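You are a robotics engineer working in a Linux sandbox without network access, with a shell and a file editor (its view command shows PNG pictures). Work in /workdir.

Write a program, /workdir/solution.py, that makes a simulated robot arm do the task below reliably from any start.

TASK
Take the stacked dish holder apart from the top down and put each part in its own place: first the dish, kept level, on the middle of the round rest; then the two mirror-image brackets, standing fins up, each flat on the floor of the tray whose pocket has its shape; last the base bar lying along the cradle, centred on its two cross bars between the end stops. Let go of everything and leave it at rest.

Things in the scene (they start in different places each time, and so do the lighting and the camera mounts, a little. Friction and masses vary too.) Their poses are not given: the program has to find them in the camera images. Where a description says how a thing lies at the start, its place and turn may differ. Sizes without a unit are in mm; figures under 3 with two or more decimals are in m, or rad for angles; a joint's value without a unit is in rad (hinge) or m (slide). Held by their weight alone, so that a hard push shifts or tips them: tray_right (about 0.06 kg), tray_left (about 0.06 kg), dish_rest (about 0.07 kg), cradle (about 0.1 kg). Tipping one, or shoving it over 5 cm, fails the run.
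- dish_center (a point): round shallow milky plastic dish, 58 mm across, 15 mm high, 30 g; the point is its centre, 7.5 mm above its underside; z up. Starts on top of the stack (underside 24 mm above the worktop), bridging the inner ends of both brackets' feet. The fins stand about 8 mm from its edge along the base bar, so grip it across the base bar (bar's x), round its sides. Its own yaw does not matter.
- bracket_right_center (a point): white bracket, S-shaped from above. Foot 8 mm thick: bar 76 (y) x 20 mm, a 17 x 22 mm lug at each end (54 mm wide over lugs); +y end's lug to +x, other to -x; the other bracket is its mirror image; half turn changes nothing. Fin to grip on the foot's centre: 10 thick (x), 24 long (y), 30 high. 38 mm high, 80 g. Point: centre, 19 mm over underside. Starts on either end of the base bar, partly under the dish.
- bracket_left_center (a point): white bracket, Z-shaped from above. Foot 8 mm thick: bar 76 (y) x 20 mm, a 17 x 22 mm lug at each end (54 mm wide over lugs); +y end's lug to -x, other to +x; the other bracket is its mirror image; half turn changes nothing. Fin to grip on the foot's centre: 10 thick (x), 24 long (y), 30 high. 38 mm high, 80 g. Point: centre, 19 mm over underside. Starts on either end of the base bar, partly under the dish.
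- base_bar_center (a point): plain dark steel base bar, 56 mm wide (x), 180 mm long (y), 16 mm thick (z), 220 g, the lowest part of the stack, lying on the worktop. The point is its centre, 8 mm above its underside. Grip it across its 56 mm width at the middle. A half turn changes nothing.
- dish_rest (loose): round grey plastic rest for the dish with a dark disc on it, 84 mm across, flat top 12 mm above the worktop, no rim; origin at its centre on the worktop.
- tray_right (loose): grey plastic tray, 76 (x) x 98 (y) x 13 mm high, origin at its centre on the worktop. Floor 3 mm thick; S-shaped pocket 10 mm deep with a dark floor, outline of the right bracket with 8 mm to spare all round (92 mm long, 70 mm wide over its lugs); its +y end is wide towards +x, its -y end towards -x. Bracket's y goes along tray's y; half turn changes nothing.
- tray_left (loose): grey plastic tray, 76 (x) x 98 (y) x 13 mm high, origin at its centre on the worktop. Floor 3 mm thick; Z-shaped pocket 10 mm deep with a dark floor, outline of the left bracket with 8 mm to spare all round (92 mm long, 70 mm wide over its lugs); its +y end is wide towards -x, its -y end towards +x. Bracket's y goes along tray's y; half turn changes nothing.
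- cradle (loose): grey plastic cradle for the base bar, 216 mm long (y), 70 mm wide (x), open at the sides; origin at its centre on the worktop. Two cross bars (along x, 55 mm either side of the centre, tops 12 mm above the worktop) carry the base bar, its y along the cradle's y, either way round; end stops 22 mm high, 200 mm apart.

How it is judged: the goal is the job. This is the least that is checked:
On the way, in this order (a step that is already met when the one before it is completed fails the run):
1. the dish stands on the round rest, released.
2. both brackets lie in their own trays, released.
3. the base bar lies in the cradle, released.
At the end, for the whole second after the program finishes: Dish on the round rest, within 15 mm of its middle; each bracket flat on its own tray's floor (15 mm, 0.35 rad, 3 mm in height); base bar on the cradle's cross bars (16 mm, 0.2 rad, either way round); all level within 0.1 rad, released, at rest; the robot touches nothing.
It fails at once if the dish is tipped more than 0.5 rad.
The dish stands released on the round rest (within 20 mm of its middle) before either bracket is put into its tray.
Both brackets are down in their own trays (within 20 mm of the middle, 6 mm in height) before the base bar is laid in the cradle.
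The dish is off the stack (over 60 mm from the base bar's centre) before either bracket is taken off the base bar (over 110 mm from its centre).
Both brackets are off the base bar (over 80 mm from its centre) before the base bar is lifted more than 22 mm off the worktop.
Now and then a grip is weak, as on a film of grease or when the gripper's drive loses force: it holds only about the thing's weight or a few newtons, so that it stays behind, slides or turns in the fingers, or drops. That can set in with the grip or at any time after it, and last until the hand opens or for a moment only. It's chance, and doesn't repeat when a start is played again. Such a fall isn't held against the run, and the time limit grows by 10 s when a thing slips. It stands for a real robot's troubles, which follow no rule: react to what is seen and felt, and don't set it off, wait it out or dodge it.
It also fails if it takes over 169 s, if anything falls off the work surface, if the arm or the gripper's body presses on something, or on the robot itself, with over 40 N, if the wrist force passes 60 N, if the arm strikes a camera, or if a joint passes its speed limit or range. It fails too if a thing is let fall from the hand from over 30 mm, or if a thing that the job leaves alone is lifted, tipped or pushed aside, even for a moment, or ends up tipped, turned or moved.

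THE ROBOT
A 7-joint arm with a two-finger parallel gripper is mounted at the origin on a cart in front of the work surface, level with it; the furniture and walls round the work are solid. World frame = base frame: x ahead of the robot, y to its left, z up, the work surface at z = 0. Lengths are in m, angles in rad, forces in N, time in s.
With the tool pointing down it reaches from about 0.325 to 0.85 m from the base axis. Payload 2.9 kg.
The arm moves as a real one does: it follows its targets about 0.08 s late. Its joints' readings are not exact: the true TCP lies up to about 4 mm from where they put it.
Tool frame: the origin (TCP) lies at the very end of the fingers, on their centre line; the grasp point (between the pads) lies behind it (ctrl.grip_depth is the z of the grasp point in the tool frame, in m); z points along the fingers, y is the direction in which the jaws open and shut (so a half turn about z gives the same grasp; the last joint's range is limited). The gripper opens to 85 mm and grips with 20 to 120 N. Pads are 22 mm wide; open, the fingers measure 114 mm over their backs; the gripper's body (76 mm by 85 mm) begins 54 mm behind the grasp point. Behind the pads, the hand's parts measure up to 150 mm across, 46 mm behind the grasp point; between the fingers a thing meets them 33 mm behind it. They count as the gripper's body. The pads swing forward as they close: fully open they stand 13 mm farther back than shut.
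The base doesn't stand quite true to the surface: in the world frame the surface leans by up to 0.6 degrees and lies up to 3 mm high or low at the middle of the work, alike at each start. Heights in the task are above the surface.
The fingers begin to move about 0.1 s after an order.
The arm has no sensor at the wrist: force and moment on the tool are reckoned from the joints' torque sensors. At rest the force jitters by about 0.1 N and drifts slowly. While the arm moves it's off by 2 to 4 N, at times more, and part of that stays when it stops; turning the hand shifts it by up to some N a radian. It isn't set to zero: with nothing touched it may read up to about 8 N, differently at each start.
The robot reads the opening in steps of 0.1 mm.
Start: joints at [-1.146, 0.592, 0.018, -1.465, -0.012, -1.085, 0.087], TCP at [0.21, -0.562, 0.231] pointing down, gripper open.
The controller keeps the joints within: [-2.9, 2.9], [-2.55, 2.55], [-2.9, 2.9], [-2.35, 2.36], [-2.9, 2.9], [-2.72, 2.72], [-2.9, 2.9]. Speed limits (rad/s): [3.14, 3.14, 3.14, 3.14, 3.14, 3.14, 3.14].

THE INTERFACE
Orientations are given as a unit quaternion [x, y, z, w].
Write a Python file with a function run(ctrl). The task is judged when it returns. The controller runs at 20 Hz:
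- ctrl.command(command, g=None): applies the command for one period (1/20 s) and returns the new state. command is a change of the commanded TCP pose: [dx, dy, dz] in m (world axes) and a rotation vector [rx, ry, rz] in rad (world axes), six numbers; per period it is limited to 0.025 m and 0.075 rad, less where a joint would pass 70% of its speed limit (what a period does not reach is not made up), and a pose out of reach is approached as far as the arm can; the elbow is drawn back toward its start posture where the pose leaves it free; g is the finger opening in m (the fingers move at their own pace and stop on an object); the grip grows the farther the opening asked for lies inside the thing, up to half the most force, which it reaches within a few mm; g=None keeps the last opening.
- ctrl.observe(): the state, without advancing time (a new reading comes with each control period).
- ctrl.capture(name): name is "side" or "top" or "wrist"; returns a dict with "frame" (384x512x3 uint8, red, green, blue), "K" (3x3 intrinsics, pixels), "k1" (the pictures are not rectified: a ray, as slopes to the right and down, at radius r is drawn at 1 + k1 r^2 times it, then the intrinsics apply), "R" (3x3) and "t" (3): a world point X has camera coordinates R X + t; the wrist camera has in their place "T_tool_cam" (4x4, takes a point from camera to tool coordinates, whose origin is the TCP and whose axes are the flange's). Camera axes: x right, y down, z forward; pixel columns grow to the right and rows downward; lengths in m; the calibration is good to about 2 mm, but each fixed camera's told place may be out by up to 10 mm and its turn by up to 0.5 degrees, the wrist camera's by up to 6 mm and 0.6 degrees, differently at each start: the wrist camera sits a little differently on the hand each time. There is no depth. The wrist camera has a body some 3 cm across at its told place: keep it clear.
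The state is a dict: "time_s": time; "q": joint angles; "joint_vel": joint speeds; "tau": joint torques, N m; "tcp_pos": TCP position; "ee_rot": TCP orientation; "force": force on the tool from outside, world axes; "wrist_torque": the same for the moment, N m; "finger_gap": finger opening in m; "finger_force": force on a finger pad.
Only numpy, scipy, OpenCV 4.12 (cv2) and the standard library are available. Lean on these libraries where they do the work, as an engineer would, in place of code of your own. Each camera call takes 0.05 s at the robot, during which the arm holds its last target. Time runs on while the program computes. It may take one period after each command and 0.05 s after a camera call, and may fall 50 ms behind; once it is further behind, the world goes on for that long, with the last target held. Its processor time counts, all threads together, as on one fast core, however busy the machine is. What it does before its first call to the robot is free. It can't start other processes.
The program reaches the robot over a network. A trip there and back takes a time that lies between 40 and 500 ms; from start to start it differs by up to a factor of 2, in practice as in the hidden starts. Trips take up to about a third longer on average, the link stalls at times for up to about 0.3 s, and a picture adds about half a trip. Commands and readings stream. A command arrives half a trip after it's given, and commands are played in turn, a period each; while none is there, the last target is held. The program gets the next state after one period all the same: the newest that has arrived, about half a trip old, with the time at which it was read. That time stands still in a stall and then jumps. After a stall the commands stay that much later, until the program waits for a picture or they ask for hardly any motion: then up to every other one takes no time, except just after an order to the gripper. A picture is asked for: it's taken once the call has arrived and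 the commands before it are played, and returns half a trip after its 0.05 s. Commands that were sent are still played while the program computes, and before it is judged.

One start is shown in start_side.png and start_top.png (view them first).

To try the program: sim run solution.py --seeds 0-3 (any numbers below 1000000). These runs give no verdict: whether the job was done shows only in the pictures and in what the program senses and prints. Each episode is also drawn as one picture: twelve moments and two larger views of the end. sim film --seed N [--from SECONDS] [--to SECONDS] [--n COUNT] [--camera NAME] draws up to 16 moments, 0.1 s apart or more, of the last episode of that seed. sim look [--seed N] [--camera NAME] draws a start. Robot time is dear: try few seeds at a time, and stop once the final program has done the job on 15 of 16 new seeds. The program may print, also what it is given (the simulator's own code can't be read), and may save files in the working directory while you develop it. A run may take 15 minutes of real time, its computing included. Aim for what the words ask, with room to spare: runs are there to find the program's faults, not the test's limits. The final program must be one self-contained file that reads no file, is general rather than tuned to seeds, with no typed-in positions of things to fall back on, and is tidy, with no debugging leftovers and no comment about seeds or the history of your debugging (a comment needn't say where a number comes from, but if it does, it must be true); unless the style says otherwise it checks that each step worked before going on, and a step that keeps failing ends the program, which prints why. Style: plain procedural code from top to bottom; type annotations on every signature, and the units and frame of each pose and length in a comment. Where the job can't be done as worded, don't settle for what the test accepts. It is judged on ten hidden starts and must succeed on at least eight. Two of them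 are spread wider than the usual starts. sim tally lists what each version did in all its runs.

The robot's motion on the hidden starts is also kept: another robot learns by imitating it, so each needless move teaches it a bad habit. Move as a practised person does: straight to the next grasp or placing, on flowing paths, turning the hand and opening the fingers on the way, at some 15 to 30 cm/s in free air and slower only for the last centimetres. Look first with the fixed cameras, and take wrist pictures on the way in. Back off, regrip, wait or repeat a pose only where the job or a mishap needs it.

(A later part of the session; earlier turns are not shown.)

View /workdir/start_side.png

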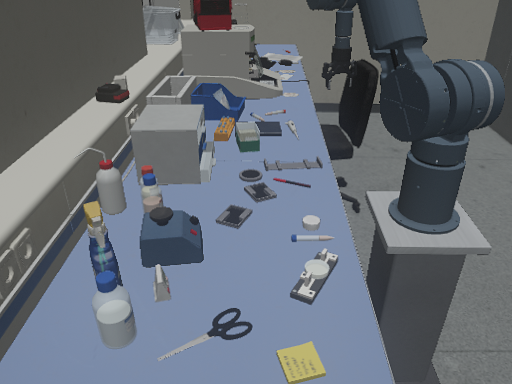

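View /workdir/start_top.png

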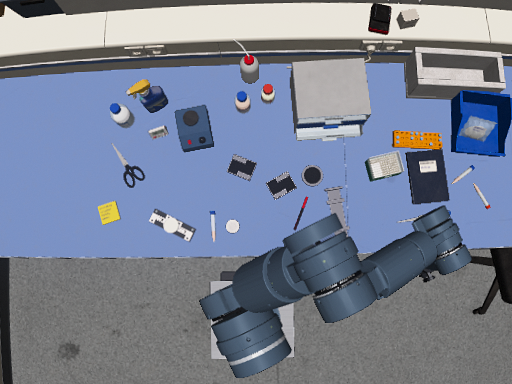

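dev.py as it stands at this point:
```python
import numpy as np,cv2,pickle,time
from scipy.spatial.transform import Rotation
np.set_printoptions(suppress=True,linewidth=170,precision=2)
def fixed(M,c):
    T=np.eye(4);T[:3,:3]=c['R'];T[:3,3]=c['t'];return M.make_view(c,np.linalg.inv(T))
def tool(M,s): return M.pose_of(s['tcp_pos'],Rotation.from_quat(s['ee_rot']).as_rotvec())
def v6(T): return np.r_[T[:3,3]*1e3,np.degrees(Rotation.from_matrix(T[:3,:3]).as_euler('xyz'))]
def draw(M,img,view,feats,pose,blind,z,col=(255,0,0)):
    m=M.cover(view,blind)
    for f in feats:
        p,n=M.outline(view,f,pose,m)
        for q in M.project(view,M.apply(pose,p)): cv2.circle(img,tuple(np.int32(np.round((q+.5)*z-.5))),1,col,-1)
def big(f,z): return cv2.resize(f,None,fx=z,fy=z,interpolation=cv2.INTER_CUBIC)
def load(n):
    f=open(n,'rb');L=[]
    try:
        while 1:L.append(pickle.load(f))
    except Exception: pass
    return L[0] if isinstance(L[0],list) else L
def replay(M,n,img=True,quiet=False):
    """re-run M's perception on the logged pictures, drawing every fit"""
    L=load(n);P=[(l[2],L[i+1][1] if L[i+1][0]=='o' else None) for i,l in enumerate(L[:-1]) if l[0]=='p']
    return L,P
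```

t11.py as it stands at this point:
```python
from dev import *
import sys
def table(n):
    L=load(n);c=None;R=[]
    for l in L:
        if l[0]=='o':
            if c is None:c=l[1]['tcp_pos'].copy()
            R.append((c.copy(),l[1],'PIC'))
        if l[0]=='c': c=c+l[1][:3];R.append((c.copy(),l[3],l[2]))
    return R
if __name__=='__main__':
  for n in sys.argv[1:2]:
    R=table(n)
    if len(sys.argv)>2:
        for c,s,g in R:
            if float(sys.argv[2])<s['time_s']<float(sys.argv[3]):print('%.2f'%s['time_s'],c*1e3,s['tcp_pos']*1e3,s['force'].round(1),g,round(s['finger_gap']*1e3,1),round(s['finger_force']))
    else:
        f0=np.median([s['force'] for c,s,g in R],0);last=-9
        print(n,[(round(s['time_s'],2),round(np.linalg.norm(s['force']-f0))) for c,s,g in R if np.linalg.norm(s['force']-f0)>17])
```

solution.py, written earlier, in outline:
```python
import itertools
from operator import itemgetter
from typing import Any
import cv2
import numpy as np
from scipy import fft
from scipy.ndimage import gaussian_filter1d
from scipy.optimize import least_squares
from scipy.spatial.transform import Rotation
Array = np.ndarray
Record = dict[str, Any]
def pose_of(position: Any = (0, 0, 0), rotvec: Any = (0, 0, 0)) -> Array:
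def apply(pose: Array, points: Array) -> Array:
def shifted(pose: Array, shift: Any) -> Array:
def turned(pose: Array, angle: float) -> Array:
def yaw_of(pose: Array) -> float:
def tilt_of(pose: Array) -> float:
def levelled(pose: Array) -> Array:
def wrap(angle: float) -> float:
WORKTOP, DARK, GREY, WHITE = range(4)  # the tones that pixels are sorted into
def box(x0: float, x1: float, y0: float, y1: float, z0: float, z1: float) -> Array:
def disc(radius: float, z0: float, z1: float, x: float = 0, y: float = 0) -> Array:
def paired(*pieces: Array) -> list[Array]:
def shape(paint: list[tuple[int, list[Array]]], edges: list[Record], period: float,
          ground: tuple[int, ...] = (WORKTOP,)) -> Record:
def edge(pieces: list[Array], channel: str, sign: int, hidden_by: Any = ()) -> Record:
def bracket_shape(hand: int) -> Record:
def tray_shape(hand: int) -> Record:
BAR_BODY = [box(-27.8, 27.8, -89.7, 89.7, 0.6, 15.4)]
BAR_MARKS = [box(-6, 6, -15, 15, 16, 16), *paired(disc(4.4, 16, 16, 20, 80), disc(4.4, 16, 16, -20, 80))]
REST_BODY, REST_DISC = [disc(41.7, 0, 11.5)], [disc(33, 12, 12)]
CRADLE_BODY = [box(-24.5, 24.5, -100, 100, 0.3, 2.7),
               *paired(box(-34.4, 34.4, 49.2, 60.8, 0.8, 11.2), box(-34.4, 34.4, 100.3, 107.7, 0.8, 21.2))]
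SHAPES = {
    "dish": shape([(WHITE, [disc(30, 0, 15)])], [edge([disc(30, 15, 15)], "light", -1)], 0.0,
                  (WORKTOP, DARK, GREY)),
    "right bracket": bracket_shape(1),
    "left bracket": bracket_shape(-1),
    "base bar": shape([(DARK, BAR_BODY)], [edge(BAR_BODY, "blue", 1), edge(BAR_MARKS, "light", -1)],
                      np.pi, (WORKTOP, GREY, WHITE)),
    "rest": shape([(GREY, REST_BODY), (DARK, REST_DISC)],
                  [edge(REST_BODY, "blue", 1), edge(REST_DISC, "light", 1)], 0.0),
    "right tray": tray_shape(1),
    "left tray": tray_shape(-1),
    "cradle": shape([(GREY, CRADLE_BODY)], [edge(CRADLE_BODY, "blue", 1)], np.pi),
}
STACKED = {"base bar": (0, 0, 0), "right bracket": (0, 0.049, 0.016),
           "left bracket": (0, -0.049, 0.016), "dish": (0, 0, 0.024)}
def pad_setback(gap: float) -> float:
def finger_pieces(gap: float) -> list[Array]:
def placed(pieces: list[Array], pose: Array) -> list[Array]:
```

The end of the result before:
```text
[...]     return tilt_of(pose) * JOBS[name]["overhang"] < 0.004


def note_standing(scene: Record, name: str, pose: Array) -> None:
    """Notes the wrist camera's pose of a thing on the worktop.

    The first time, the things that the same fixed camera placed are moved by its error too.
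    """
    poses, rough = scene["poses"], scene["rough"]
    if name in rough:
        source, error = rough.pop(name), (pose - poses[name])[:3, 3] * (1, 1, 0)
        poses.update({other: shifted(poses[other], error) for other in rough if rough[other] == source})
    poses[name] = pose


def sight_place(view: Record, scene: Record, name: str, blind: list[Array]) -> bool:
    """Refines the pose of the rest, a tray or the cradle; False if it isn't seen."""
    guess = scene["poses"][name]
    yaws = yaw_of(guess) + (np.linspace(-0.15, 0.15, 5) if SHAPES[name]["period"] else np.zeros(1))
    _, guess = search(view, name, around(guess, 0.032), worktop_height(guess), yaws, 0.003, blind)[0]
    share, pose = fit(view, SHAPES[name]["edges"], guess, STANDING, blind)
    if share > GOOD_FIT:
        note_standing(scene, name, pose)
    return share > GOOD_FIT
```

```bash
cd /workdir; sim run solution.py --seeds 100-107
```

```text
seed 100: ran (41.28 s, 0.33 s of it while the program computed)
  peaks (forces smoothed over 0.04 s; joint_speed as a share of its limit): {'wrist_N': 17.16, 'joint_speed': 0.34}
  printed:
    The dish is in its place after 10.7 s.
    The right bracket is in its place after 18.9 s.
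    The left bracket is in its place after 28.1 s.
    The base bar is in its place after 38.6 s.
seed 101: ran (42.41 s, 0.53 s of it while the program computed)
  peaks (forces smoothed over 0.04 s; joint_speed as a share of its limit): {'wrist_N': 17.01, 'joint_speed': 0.44}
  printed:
    The dish is in its place after 9.5 s.
    The right bracket is in its place after 19.0 s.
    The left bracket is in its place after 28.4 s.
    The base bar is in its place after 39.8 s.
seed 102: ran (43.29 s, 0.39 s of it while the program computed)
  peaks (forces smoothed over 0.04 s; joint_speed as a share of its limit): {'wrist_N': 14.83, 'joint_speed': 0.28}
  printed:
    The dish is in its place after 11.7 s.
    The right bracket is in its place after 21.7 s.
    The left bracket is in its place after 30.6 s.
    The base bar is in its place after 40.7 s.
seed 103: ran (44.25 s, 0.55 s of it while the program computed)
  peaks (forces smoothed over 0.04 s; joint_speed as a share of its limit): {'wrist_N': 22.59, 'joint_speed': 0.21}
  printed:
    The dish is in its place after 8.7 s.
    The right bracket is in its place after 18.1 s.
    The left bracket slipped out of the fingers.
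    The left bracket is in its place after 30.9 s.
    The base bar is in its place after 41.6 s.
seed 104: ran (43.98 s, 1.1 s of it while the program computed)
  peaks (forces smoothed over 0.04 s; joint_speed as a share of its limit): {'wrist_N': 18.78, 'joint_speed': 0.39}
  printed:
    The dish is in its place after 12.0 s.
    The right bracket is in its place after 21.2 s.
    The left bracket is in its place after 30.6 s.
    The base bar is in its place after 41.3 s.
seed 105: ran (44.38 s, 0.95 s of it while the program computed)
  peaks (forces smoothed over 0.04 s; joint_speed as a share of its limit): {'wrist_N': 17.67, 'joint_speed': 0.41}
  printed:
    The dish is in its place after 11.7 s.
    The right bracket is in its place after 20.3 s.
    The left bracket is in its place after 30.7 s.
    The base bar is in its place after 41.7 s.
seed 106: ran (39.73 s, 0.72 s of it while the program computed)
  peaks (forces smoothed over 0.04 s; joint_speed as a share of its limit): {'wrist_N': 17.72, 'joint_speed': 0.35}
  printed:
    The dish is in its place after 10.3 s.
    The right bracket is in its place after 18.8 s.
    The left bracket is in its place after 27.1 s.
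    The base bar is in its place after 37.1 s.
seed 107: ran (45.78 s, 0.68 s of it while the program computed)
  peaks (forces smoothed over 0.04 s; joint_speed as a share of its limit): {'wrist_N': 14.56, 'joint_speed': 0.31}
  printed:
    The dish is in its place after 13.0 s.
    The right bracket is in its place after 23.3 s.
    The left bracket is in its place after 32.3 s.
    The base bar is in its place after 43.1 s.
seed 100 drawn, picture: /workdir/pics/film_25_100.png
seed 101 drawn, picture: /workdir/pics/film_25_101.png
seed 102 drawn, picture: /workdir/pics/film_25_102.png
seed 103 drawn, picture: /workdir/pics/film_25_103.png
seed 104 drawn, picture: /workdir/pics/film_25_104.png
seed 105 drawn, picture: /workdir/pics/film_25_105.png
seed 106 drawn, picture: /workdir/pics/film_25_106.png
seed 107 drawn, picture: /workdir/pics/film_25_107.png
8 run
```

```bash
cd /workdir; sim run solution.py --seeds 108-115 | grep -v "printed"; python3 -c "
import cv2,numpy as np,glob
for k,rg in enumerate((range(100,108),range(108,116))):
    I=[]
    for s in rg:
        im=cv2.imread(glob.glob(f'pics/film_*_{s}.png')[0]);a=cv2.resize(im[675:,:600],(400,300));b=cv2.resize(im[760:1000,740:1060],(533,400))[50:350]
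        c=cv2.resize(im[490:630,930:1130],(428,300));x=np.hstack([a,b]);cv2.putText(x,str(s),(5,40),0,1,(0,255,255),2);I.append(x)
    cv2.imwrite(f'end{k}.png',np.vstack([np.hstack(I[i:i+2]) for i in range(0,8,2)]))"
```

View /workdir/end0.png

View /workdir/end1.png

```text
seed 108: ran (47.67 s, 0.38 s of it while the program computed)
  peaks (forces smoothed over 0.04 s; joint_speed as a share of its limit): {'wrist_N': 15.87, 'joint_speed': 0.26}
    The dish is in its place after 12.4 s.
    The right bracket is in its place after 23.1 s.
    The left bracket is in its place after 33.4 s.
    The base bar is in its place after 45.0 s.
seed 109: ran (39.08 s, 0.4 s of it while the program computed)
  peaks (forces smoothed over 0.04 s; joint_speed as a share of its limit): {'wrist_N': 16.28, 'joint_speed': 0.22}
    The dish is in its place after 8.7 s.
    The right bracket is in its place after 16.6 s.
    The left bracket is in its place after 25.3 s.
    The base bar is in its place after 36.5 s.
seed 110: ran (93.0 s, 0.86 s of it while the program computed)
  peaks (forces smoothed over 0.04 s; joint_speed as a share of its limit): {'wrist_N': 29.17, 'joint_speed': 0.33}
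    The dish isn't where it was last seen.
    The dish isn't seen to lie in its place.
    The dish isn't seen to lie in its place.
    The dish isn't seen to lie in its place.
    The dish isn't seen to lie in its place.
    The dish is in its place after 50.0 s.
    The right bracket isn't where it was last seen.
    The right bracket is in its place after 61.4 s.
    The left bracket isn't where it was last seen.
    The left bracket is in its place after 73.0 s.
    The base bar isn't where it was last seen.
    The base bar slipped out of the fingers.
    The base bar is in its place after 90.3 s.
seed 111: ran (41.93 s, 0.4 s of it while the program computed)
  peaks (forces smoothed over 0.04 s; joint_speed as a share of its limit): {'wrist_N': 11.64, 'joint_speed': 0.33}
    The dish is in its place after 10.3 s.
    The right bracket is in its place after 19.2 s.
    The left bracket is in its place after 28.9 s.
    The base bar is in its place after 39.3 s.
seed 112: ran (46.69 s, 0.41 s of it while the program computed)
  peaks (forces smoothed over 0.04 s; joint_speed as a share of its limit): {'wrist_N': 13.81, 'joint_speed': 0.23}
    The dish is in its place after 12.1 s.
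    The right bracket is in its place after 22.3 s.
    The left bracket is in its place after 32.6 s.
    The base bar is in its place after 44.0 s.
seed 113: ran (46.08 s, 0.4 s of it while the program computed)
  peaks (forces smoothed over 0.04 s; joint_speed as a share of its limit): {'wrist_N': 23.91, 'joint_speed': 0.38}
    The dish is in its place after 12.5 s.
    The right bracket is in its place after 22.9 s.
    The left bracket is in its place after 32.5 s.
    The base bar is in its place after 43.5 s.
seed 114: ran (40.63 s, 0.43 s of it while the program computed)
  peaks (forces smoothed over 0.04 s; joint_speed as a share of its limit): {'wrist_N': 13.07, 'joint_speed': 0.42}
    The dish is in its place after 8.6 s.
    The right bracket is in its place after 17.8 s.
    The left bracket is in its place after 27.5 s.
    The base bar is in its place after 38.0 s.
seed 115: ran (45.28 s, 0.47 s of it while the program computed)
  peaks (forces smoothed over 0.04 s; joint_speed as a share of its limit): {'wrist_N': 19.47, 'joint_speed': 0.42}
    The dish is in its place after 8.9 s.
    The right bracket is in its place after 18.1 s.
    The left bracket is in its place after 28.3 s.
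    The base bar slipped out of the fingers.
    The base bar is in its place after 42.7 s.
seed 108 drawn, picture: /workdir/pics/film_33_108.png
seed 109 drawn, picture: /workdir/pics/film_33_109.png
seed 110 drawn, picture: /workdir/pics/film_33_110.png
seed 111 drawn, picture: /workdir/pics/film_33_111.png
seed 112 drawn, picture: /workdir/pics/film_33_112.png
seed 113 drawn, picture: /workdir/pics/film_33_113.png
seed 114 drawn, picture: /workdir/pics/film_33_114.png
seed 115 drawn, picture: /workdir/pics/film_33_115.png
8 run
```

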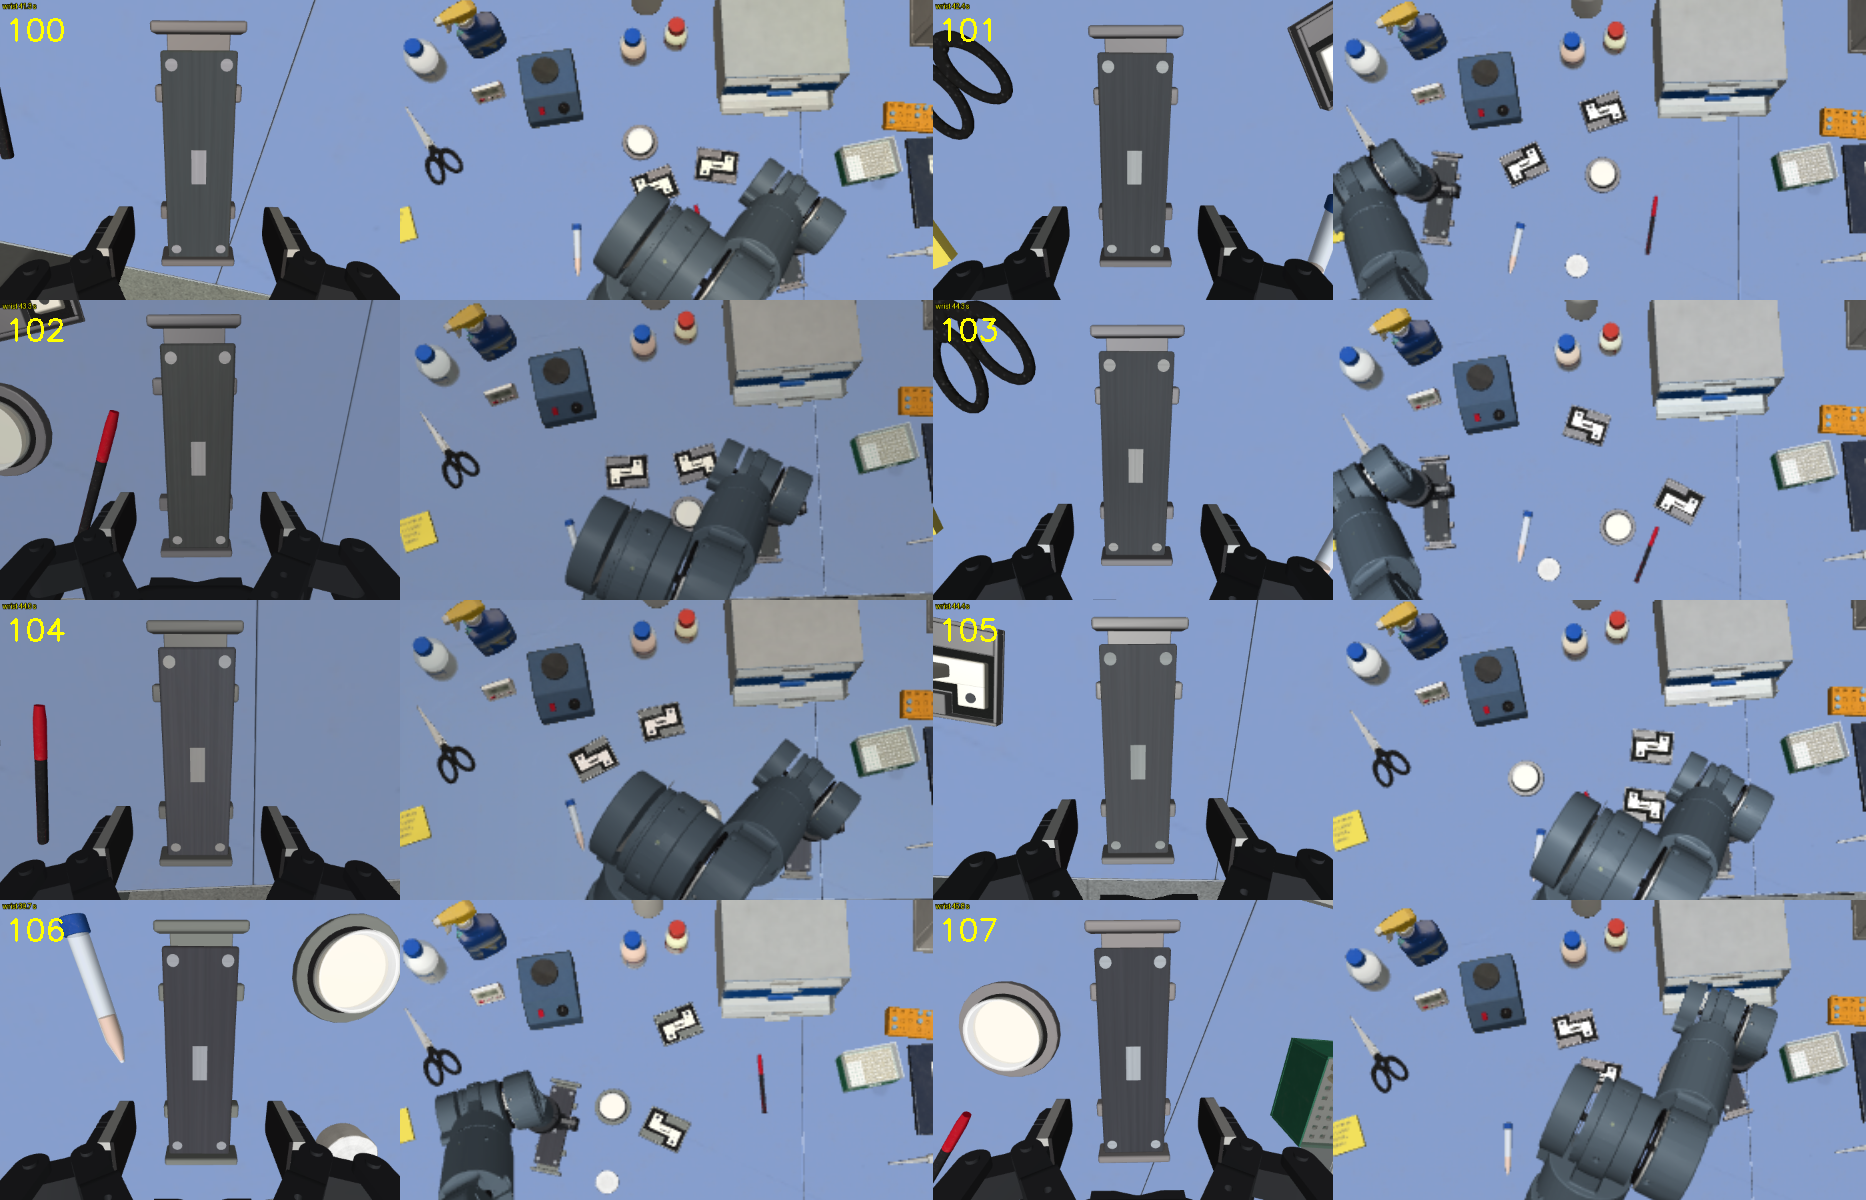

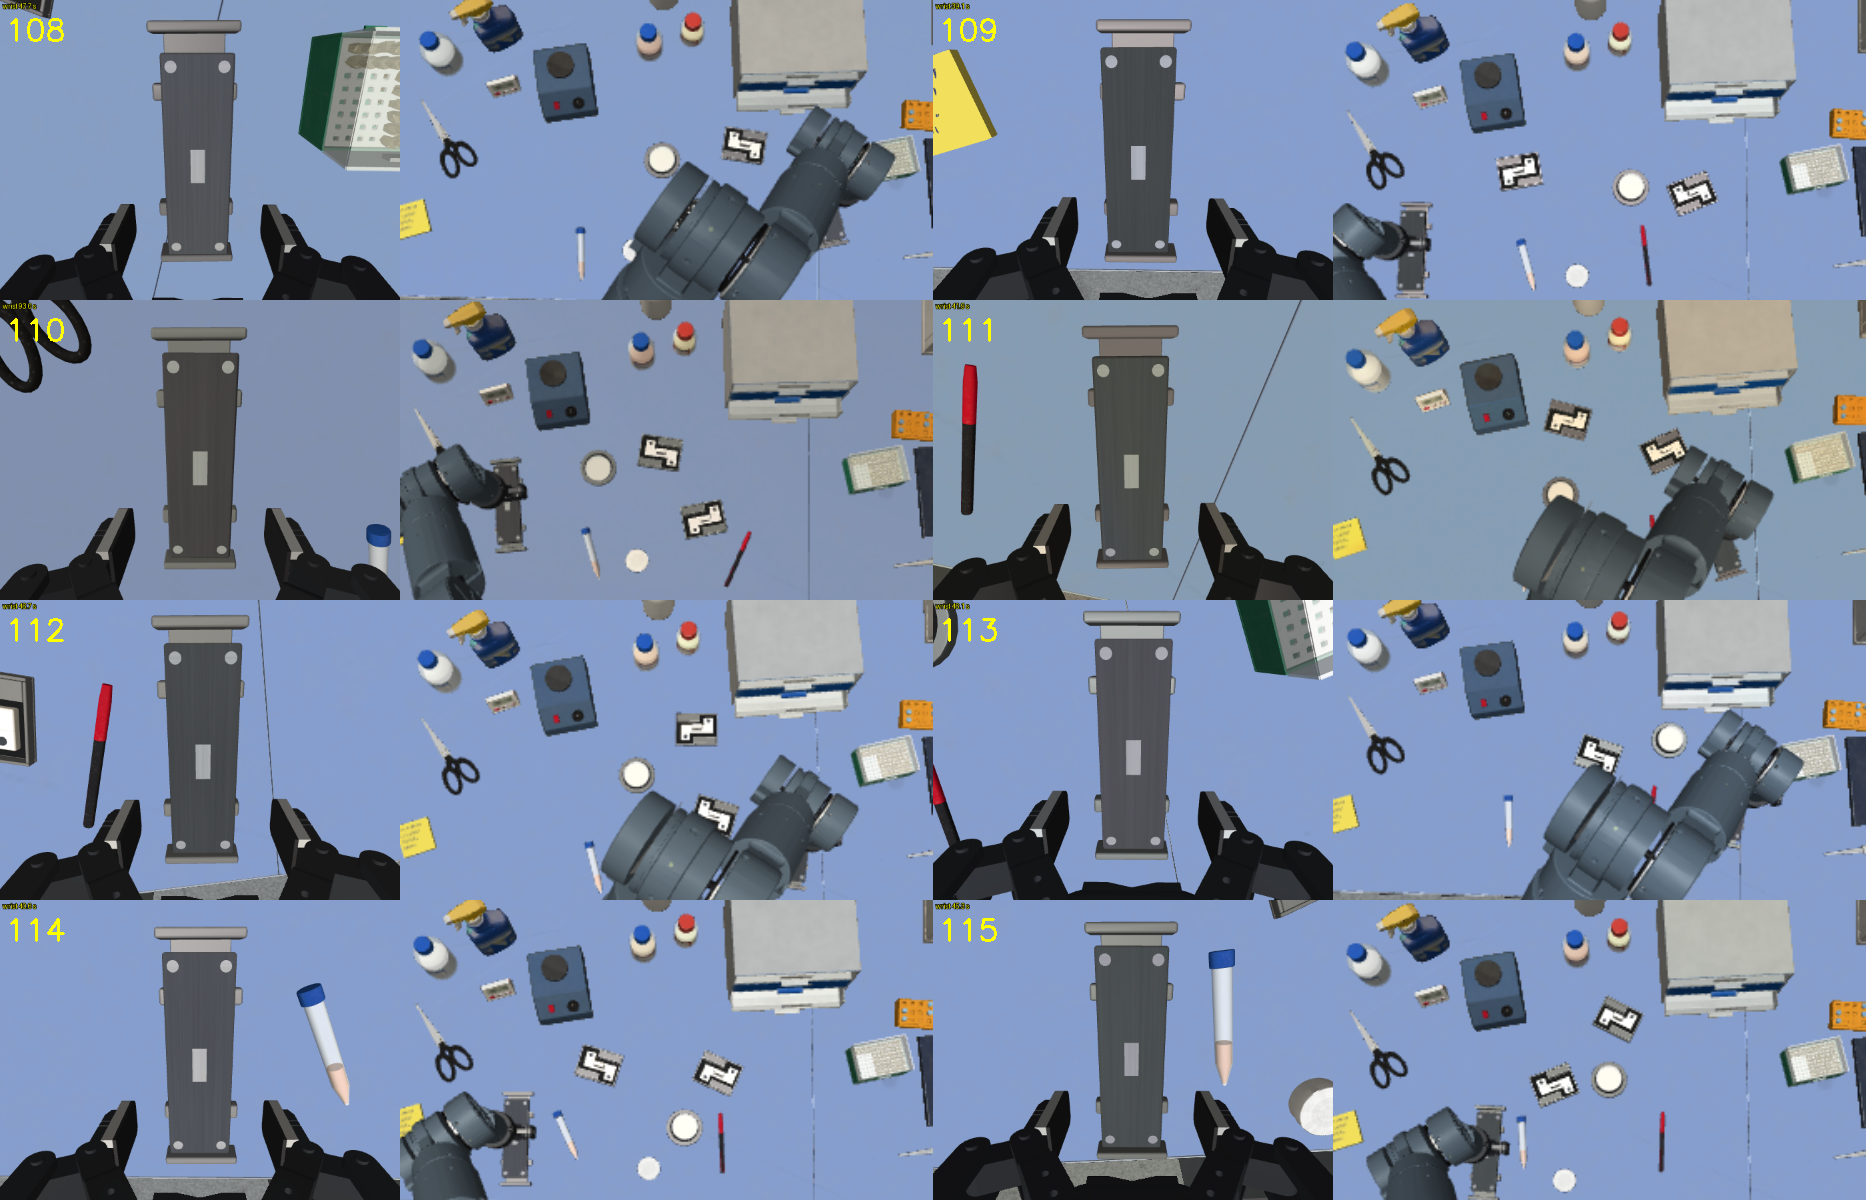

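```bash
cd /workdir; cp solution.py v1.py; cat > trace.txt <<'E'


_fit = fit
def fit(view, features, guess, spread, blind, *a):
    r = _fit(view, features, guess, spread, blind, *a)
    n = [k for k in SHAPES if SHAPES[k]['edges'] is features][0]; k = [k for k, v in globals().items() if v is spread][0]
    T = np.linalg.inv(view['hand']) @ r[1] if k in ('GRIPPED', 'SLIPPED') else r[1]
    print('   ', n, k, round(r[0], 2), np.round(np.r_[T[:3, 3] * 1e3, np.degrees(Rotation.from_matrix(T[:3, :3]).as_euler('xyz'))], 1).tolist())
    return r
E
sed 's/^TRIES = 7/TRIES = 2/' solution.py | cat - trace.txt wrap.txt > devrun.py; sim run devrun.py --seeds 110
python3 -c "
from dev import *
L,P=replay(None,'data/r013.pkl');I=[p['frame'] for p,s in P[:12]]
while len(I)%4:I.append(I[0]*0)
cv2.imwrite('m.png',np.vstack([np.hstack(I[i:i+4]) for i in range(0,len(I),4)])[...,::-1])"
```

View /workdir/m.png

```text
seed 110: ran (64.74 s, 1.04 s of it while the program computed)
  peaks (forces smoothed over 0.04 s; joint_speed as a share of its limit): {'wrist_N': 51.46, 'joint_speed': 0.33}
  printed:
    data/r013.pkl
        base bar STANDING 0.57 [532.4, -273.6, -0.9, 0.2, 0.1, -27.9]
        dish ON_BAR 0.15 [532.3, -267.9, 23.2, 0.2, 0.1, -29.1]
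    The dish isn't where it was last seen.
        dish FALLEN 0.92 [541.9, -258.5, 21.1, 0.8, 0.3, 0.4]
        dish FALLEN 0.94 [541.8, -259.1, 21.9, 0.4, 0.5, 0.2]
        dish RELEASED 0.77 [546.0, -259.5, 24.2, 0.2, -0.5, 155.0]
        dish GRIPPED 0.74 [-2.1, 0.3, -0.6, 0.0, 0.0, -90.0]
        dish SLIPPED 0.83 [1.2, 0.3, 2.0, -4.9, 0.0, -90.0]
        rest STANDING 1.0 [566.9, 116.9, -2.6, 0.1, 0.1, -0.2]
        dish RELEASED 0.86 [566.6, 116.7, 10.0, 0.2, 0.4, -25.5]
    The dish is in its place after 16.0 s.
        base bar STANDING 0.45 [534.6, -270.1, -1.2, 0.0, 0.1, -27.9]
        right bracket ON_BAR 0.36 [556.8, -227.5, 15.3, 0.2, 0.1, -28.9]
    The right bracket isn't where it was last seen.
        right bracket FALLEN 0.87 [564.0, -214.3, 16.4, 0.1, 0.8, 151.0]
        right bracket FALLEN 0.86 [563.9, -214.1, 16.7, -0.4, -1.5, 151.0]
        right bracket RELEASED 0.82 [563.8, -213.5, 17.1, -0.3, -1.4, 151.1]
        right bracket GRIPPED 0.69 [1.5, 0.2, -14.6, 0.0, 0.0, -89.9]
        right bracket SLIPPED 0.69 [2.0, 0.2, -14.7, 1.5, 0.0, -89.9]
        right tray STANDING 1.0 [608.1, -25.4, -1.8, -0.1, -0.1, 173.3]
    The right bracket touched down too early.
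        right bracket GRIPPED 0.58 [3.1, -0.1, -14.6, -0.0, 0.0, -90.1]
        right bracket SLIPPED 0.59 [2.5, 0.0, -16.1, -0.4, 0.0, -90.2]
        right bracket SLIPPED 0.74 [-0.5, 0.2, -13.8, -14.4, -0.0, -90.0]
        right tray STANDING 1.0 [608.2, -26.4, -1.7, -0.1, -0.1, 173.0]
    The right bracket touched down too early.
        right bracket GRIPPED 0.65 [-5.0, 0.2, -12.7, -14.4, 0.0, -90.0]
        right bracket SLIPPED 0.86 [-6.5, 0.4, -18.4, -11.9, -0.0, -90.1]
        right tray STANDING 1.0 [607.5, -30.4, -2.9, -0.0, -0.0, 173.9]
        right bracket RELEASED 0.77 [609.2, -29.5, 3.0, 0.2, -0.0, -5.7]
    The right bracket is in its place after 33.9 s.
        base bar STANDING 0.77 [533.6, -272.7, -0.8, 0.2, 0.1, -28.0]
        left bracket ON_BAR 0.36 [510.2, -317.3, 15.1, 0.2, 0.1, -28.7]
    The left bracket isn't where it was last seen.
        left bracket FALLEN 0.88 [517.8, -302.6, 16.3, -0.4, -1.7, 151.5]
        left bracket FALLEN 0.84 [517.4, -302.0, 18.2, -0.1, -6.7, 151.4]
        left bracket FALLEN 0.08 [432.0, -221.1, 8.0, -0.4, -1.8, 142.2]
        left bracket FALLEN 0.07 [430.0, -221.7, 3.4, -3.0, -0.4, 141.5]
        left bracket FALLEN 0.11 [406.1, -272.1, 10.3, -0.3, -1.3, 157.2]
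        left bracket FALLEN 0.11 [406.1, -272.1, 10.3, -0.3, -1.3, 157.2]
        left bracket FALLEN 0.05 [653.4, -324.6, 14.6, 0.1, -15.0, 139.7]
        left bracket FALLEN 0.05 [653.1, -325.2, 17.0, 2.1, -15.2, 139.2]
        left bracket FALLEN 0.74 [517.7, -301.0, 17.2, 1.2, -7.3, 151.2]
        left bracket GRIPPED 0.6 [-0.0, -1.0, -16.3, 0.0, 0.0, -90.2]
        left bracket SLIPPED 0.6 [-0.1, -0.8, -11.1, -5.3, -0.0, -90.3]
        left bracket SLIPPED 0.68 [-1.5, -0.9, -9.0, -13.1, -0.0, -90.2]
        left tray STANDING 1.0 [452.5, -130.9, -0.8, 0.1, 0.0, 12.3]
    The left bracket touched down too early.
        left bracket GRIPPED 0.61 [-5.3, -0.1, -8.1, -13.1, 0.0, -90.0]
        left bracket SLIPPED 0.94 [-7.2, -0.4, -13.1, -11.8, 0.1, -89.5]
        left tray STANDING 1.0 [451.6, -132.8, -2.0, -0.0, -0.1, 12.3]
        left bracket RELEASED 0.8 [452.3, -132.8, 4.0, 0.3, -0.0, 11.6]
    The left bracket is in its place after 49.0 s.
        base bar RELEASED 0.51 [532.9, -273.7, -2.7, 0.3, 0.1, -27.8]
    The base bar isn't where it was last seen.
        base bar FALLEN 1.0 [540.0, -259.4, -1.5, -0.6, -0.6, 152.0]
        base bar FALLEN 1.0 [540.0, -259.4, -1.6, -0.5, -0.7, 152.0]
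        base bar RELEASED 1.0 [539.9, -258.5, -1.8, -0.5, -0.7, 152.1]
        base bar GRIPPED 0.85 [-0.9, -0.0, -0.4, 0.0, 0.0, -90.0]
        base bar SLIPPED 0.93 [-1.1, -0.0, 0.4, -0.5, 0.0, -90.0]
        cradle STANDING 0.94 [473.4, 319.3, -3.2, 0.2, 0.2, 96.6]
        base bar RELEASED 0.73 [472.7, 319.3, 7.4, -0.6, -0.0, -83.7]
    The base bar is in its place after 62.0 s.
seed 110 drawn, picture: /workdir/pics/film_34_110.png
1 run
```

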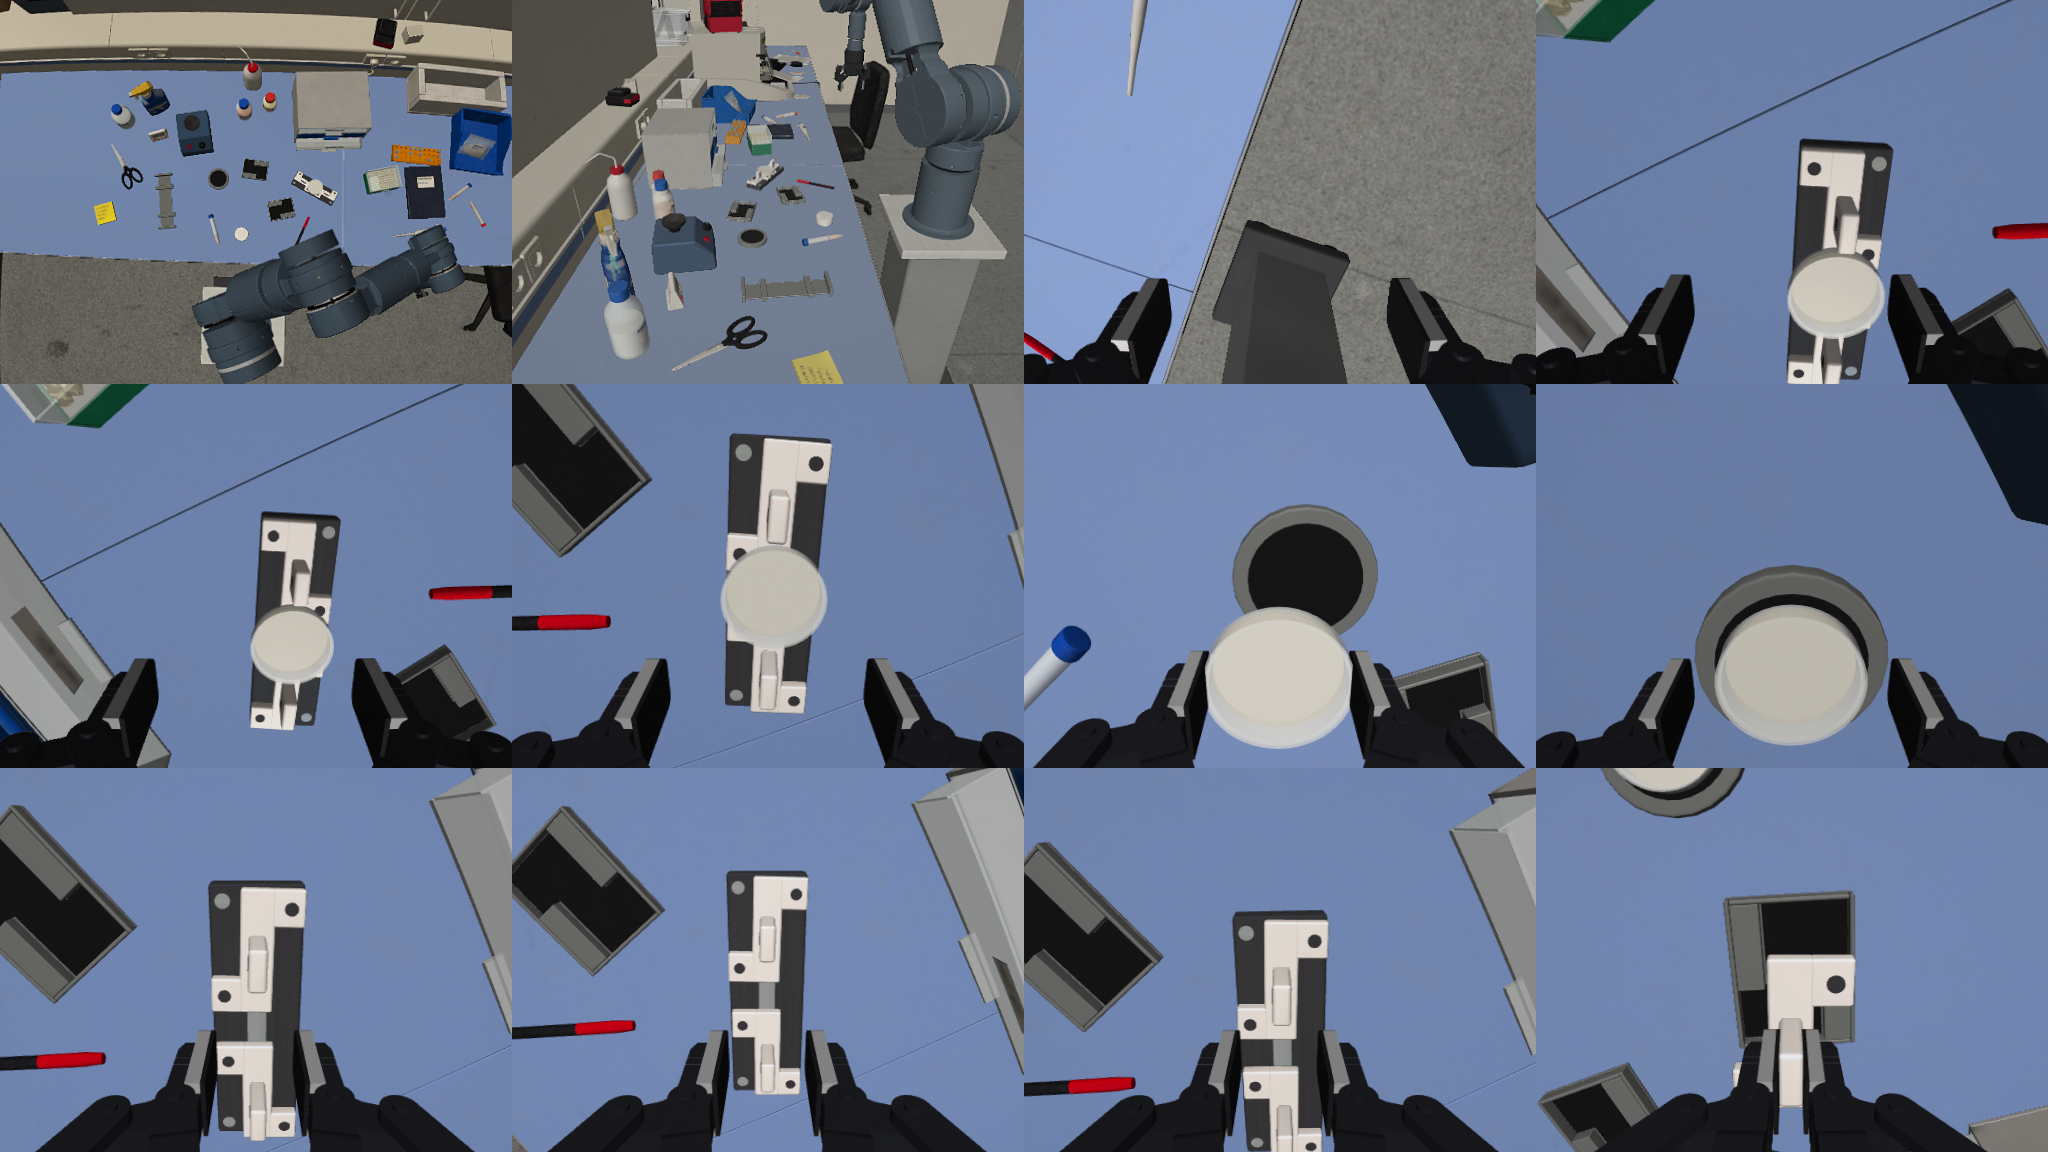

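```bash
cd /workdir; python3 t11.py data/r013.pkl; python3 t11.py data/r013.pkl 25.3 27.6 | cut -c1-110; cat > t17.py <<'E'
from dev import *
import solution as M
L,P=replay(M,'data/r013.pkl');top,side=fixed(M,P[0][0]),fixed(M,P[1][0])
for v in (top,side):
    for sc,g in M.search(v,'stack',M.WORK_AREA,0,M.all_yaws('stack'),.005,[])[:2]:
        print(round(sc,2),v6(g),[(round(r[0],2),v6(r[1])[[0,1,5]]) for r in [M.search(w,'stack',M.around(g,.025),0,M.yaw_of(g)+np.array([-.09,0,.09]),.004,[])[0] for w in(top,side)]])
print(M.find_in_both(top,side,'stack'))
C=np.array([[0,0,255],[60,0,0],[128,128,128],[255,255,255]])
t=[cv2.resize(np.uint8(M.tone_map(v,np.array([[.38,-.42],[.7,-.1]]),.03,.001,[])@C),(512,512)) for v in(top,side)]
print([(i,round(s['time_s'],1)) for i,(p,s) in enumerate(P) if s])
z=lambda i:big(P[i][0]['frame'][140:384,190:350],3)[:512*3//2]
a=np.hstack([z(i) for i in (11,12,13,18)]);b=np.zeros((512,a.shape[1],3),'u1');b[:,:1024]=np.hstack(t)
cv2.imwrite('m.png',np.vstack([a,b])[...,::-1])
E
python3 t17.py
```

View /workdir/m.png

```text
data/r013.pkl [(27.05, 26), (27.08, 33), (27.14, 47), (27.2, 54), (27.24, 51), (27.29, 51), (27.34, 49), (27.39, 47), (27.44, 38), (29.99, 37), (30.03, 36), (30.09, 38), (30.13, 36), (30.19, 34), (30.24, 37), (30.28, 30), (41.27, 19), (41.31, 21), (41.36, 23), (41.42, 25), (41.46, 24), (41.5, 26), (41.56, 25), (41.61, 18), (45.12, 39), (45.17, 41), (45.23, 34), (45.27, 38), (45.33, 40), (45.37, 33), (45.42, 26), (55.72, 46), (56.07, 18)]
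25.31 [606.87 -27.14  89.61] [606.39 -29.12  90.07] [-5.1  3.9 -1.9] None 8.7 59
25.35 [606.87 -27.14  89.61] [606.25 -28.18  90.01] [-5.4  4.4 -0.9] None 8.7 59
25.72 [606.87 -27.14  89.61] [606.4  -26.29  90.08] [-5.7  3.8 -0.8] PIC 8.7 59
25.89 [606.95 -27.14  89.47] [606.22 -26.89  90.21] [-5.4  4.1 -0.8] None 8.7 59
25.94 [607.23 -27.13  88.84] [606.21 -27.57  90.39] [-6.1  4.3 -0.7] None 8.7 59
25.99 [607.74 -27.1   87.26] [606.1  -27.92  90.42] [-6.6  4.6 -0.9] None 8.7 59
26.05 [608.41 -27.07  84.38] [606.06 -27.9   90.4 ] [-6.7  4.6 -0.7] None 8.7 59
26.09 [609.07 -27.05  80.06] [605.93 -27.64  90.37] [-6.5  5.3 -1. ] None 8.7 59
26.15 [609.58 -27.02  74.43] [605.07 -27.64  90.33] [-7.   5.8 -0.4] None 8.7 59
26.20 [609.87 -27.01  67.87] [605.04 -27.78  90.32] [-7.   5.3 -0.1] None 8.7 59
26.25 [609.95 -27.01  60.8 ] [605.1  -27.76  90.36] [-7.3  6.2 -0.2] None 8.7 59
26.28 [609.95 -27.01  53.6 ] [605.06 -27.72  90.31] [-8.4  6.5 -0.2] None 8.7 59
26.35 [609.95 -27.01  46.54] [604.82 -27.74  88.14] [-7.   5.9  1. ] None 8.7 59
26.40 [609.95 -27.01  39.97] [605.64 -27.75  83.04] [-5.6  3.9  0.5] None 9.6 20
26.45 [609.95 -27.01  34.35] [607.9  -27.8   76.14] [-6.1  3.9 -0.2] None 9.9 7
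26.50 [609.95 -27.01  30.03] [609.12 -27.19  68.41] [-6.5  5.4  2. ] None 9.9 5
26.55 [609.95 -27.01  27.05] [609.82 -26.5   60.18] [-6.3  4.1  1.1] None 8.4 59
26.60 [609.95 -27.01  25.08] [610.11 -26.48  51.79] [-5.6  5.3 -0.6] None 8.4 59
26.65 [609.95 -27.01  23.67] [609.22 -26.54  43.47] [-5.1  4.9 -1.6] None 8.4 59
26.68 [609.95 -27.01  22.46] [608.5  -26.21  38.29] [-5.   3.9  0.6] None 8.4 59
26.74 [609.95 -27.01  21.29] [607.52 -25.54  30.76] [-6.6  5.6 -1.7] None 8.4 59
26.80 [609.95 -27.01  20.13] [607.29 -25.54  25.76] [-5.6  6.2 -1.4] None 8.4 59
26.85 [609.95 -27.01  19.06] [607.59 -25.57  23.39] [-5.3  5.9  4. ] None 8.4 60
26.90 [609.95 -27.01  18.28] [608.3  -25.71  23.11] [-7.9  5.2  7.9] None 8.4 60
26.94 [609.95 -27.01  17.89] [608.87 -26.24  23.12] [-7.1  7.2 10.3] None 8.4 60
27.00 [609.95 -27.01  24.12] [609.7  -27.4   22.99] [-6.9  7.9 13.9] None 8.4 61
27.05 [609.95 -27.01  24.23] [609.98 -27.87  22.94] [-9.2 10.9 24.7] None 8.4 62
27.08 [609.95 -27.01  24.72] [610.01 -27.91  22.91] [-10.5  12.6  31.3] None 8.4 63
27.14 [609.95 -27.01  25.97] [610.03 -27.93  22.86] [-13.3  13.9  44.6] None 8.4 65
27.20 [609.95 -27.01  28.31] [610.03 -27.95  22.83] [-14.5  15.9  51.7] None 8.4 66
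27.24 [609.95 -27.01  31.95] [610.02 -27.95  22.84] [-13.3  15.3  48.8] None 8.4 66
27.29 [609.95 -27.01  36.88] [610.02 -27.96  22.84] [-13.1  15.9  48.1] None 8.4 66
27.34 [609.95 -27.01  42.91] [610.01 -27.96  22.84] [-12.6  15.8  46.4] None 8.4 66
27.39 [609.95 -27.01  49.7 ] [610.   -27.96  22.85] [-11.9  14.5  44.9] None 8.4 65
27.44 [609.95 -27.01  56.87] [609.98 -27.94  22.87] [-9. 13. 36.] None 8.4 64
27.49 [609.95 -27.01  64.04] [609.72 -28.    23.01] [-2.6  8.1 11.4] None 8.4 61
27.53 [609.87 -27.01  70.82] [607.88 -28.16  23.66] [-4.7  7.3 -2.3] None 8.4 59
27.57 [609.58 -27.02  76.85] [605.53 -28.37  25.01] [-6.9  5.9 -4.4] None 8.4 59
27.57 [609.07 -27.05  81.79] [605.53 -28.37  25.01] [-6.9  5.9 -4.4] None 8.4 59
27.57 [608.41 -27.07  85.42] [605.53 -28.37  25.01] [-6.9  5.9 -4.4] None 8.4 59
27.57 [607.74 -27.1   87.77] [605.53 -28.37  25.01] [-6.9  5.9 -4.4] None 8.4 59
27.57 [607.23 -27.13  89.01] [605.53 -28.37  25.01] [-6.9  5.9 -4.4] None 8.4 59
0.68 [ 520. -265.    0.    0.    0.  150.] [(0.67, array([ 523., -266.,  150.])), (0.45, array([ 543.  , -290.  ,  144.84]))]
0.49 [395. 550.   0.   0.   0.  60.] [(0.47, array([398., 553.,  60.])), (0.32, array([418.  , 549.  ,  65.16]))]
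0.61 [ 550. -300.    0.    0.    0.  150.] [(0.53, array([ 525., -277.,  150.])), (0.6, array([ 545.  , -317.  ,  155.16]))]
0.47 [355.  15.   0.   0.   0.  10.] [(0.42, array([334.  ,  26.  ,  15.16])), (0.44, array([350.  ,  18.  ,   4.84]))]
(array([[-0.91, -0.42,  0.  ,  0.55],
       [ 0.42, -0.91,  0.  , -0.32],
       [ 0.  ,  0.  ,  1.  ,  0.  ],
       [ 0.  ,  0.  ,  0.  ,  1.  ]]), False)
[(2, 1.1), (3, 4.0), (4, 5.2), (5, 9.1), (6, 14.1), (7, 16.0), (8, 19.1), (9, 20.4), (10, 21.8), (11, 25.7), (12, 28.6), (13, 31.7), (14, 33.9), (15, 36.9), (16, 38.1), (17, 39.6), (18, 43.8), (19, 46.9), (20, 49.0), (21, 51.4), (22, 52.7), (23, 53.9), (24, 59.7), (25, 62.0)]
```

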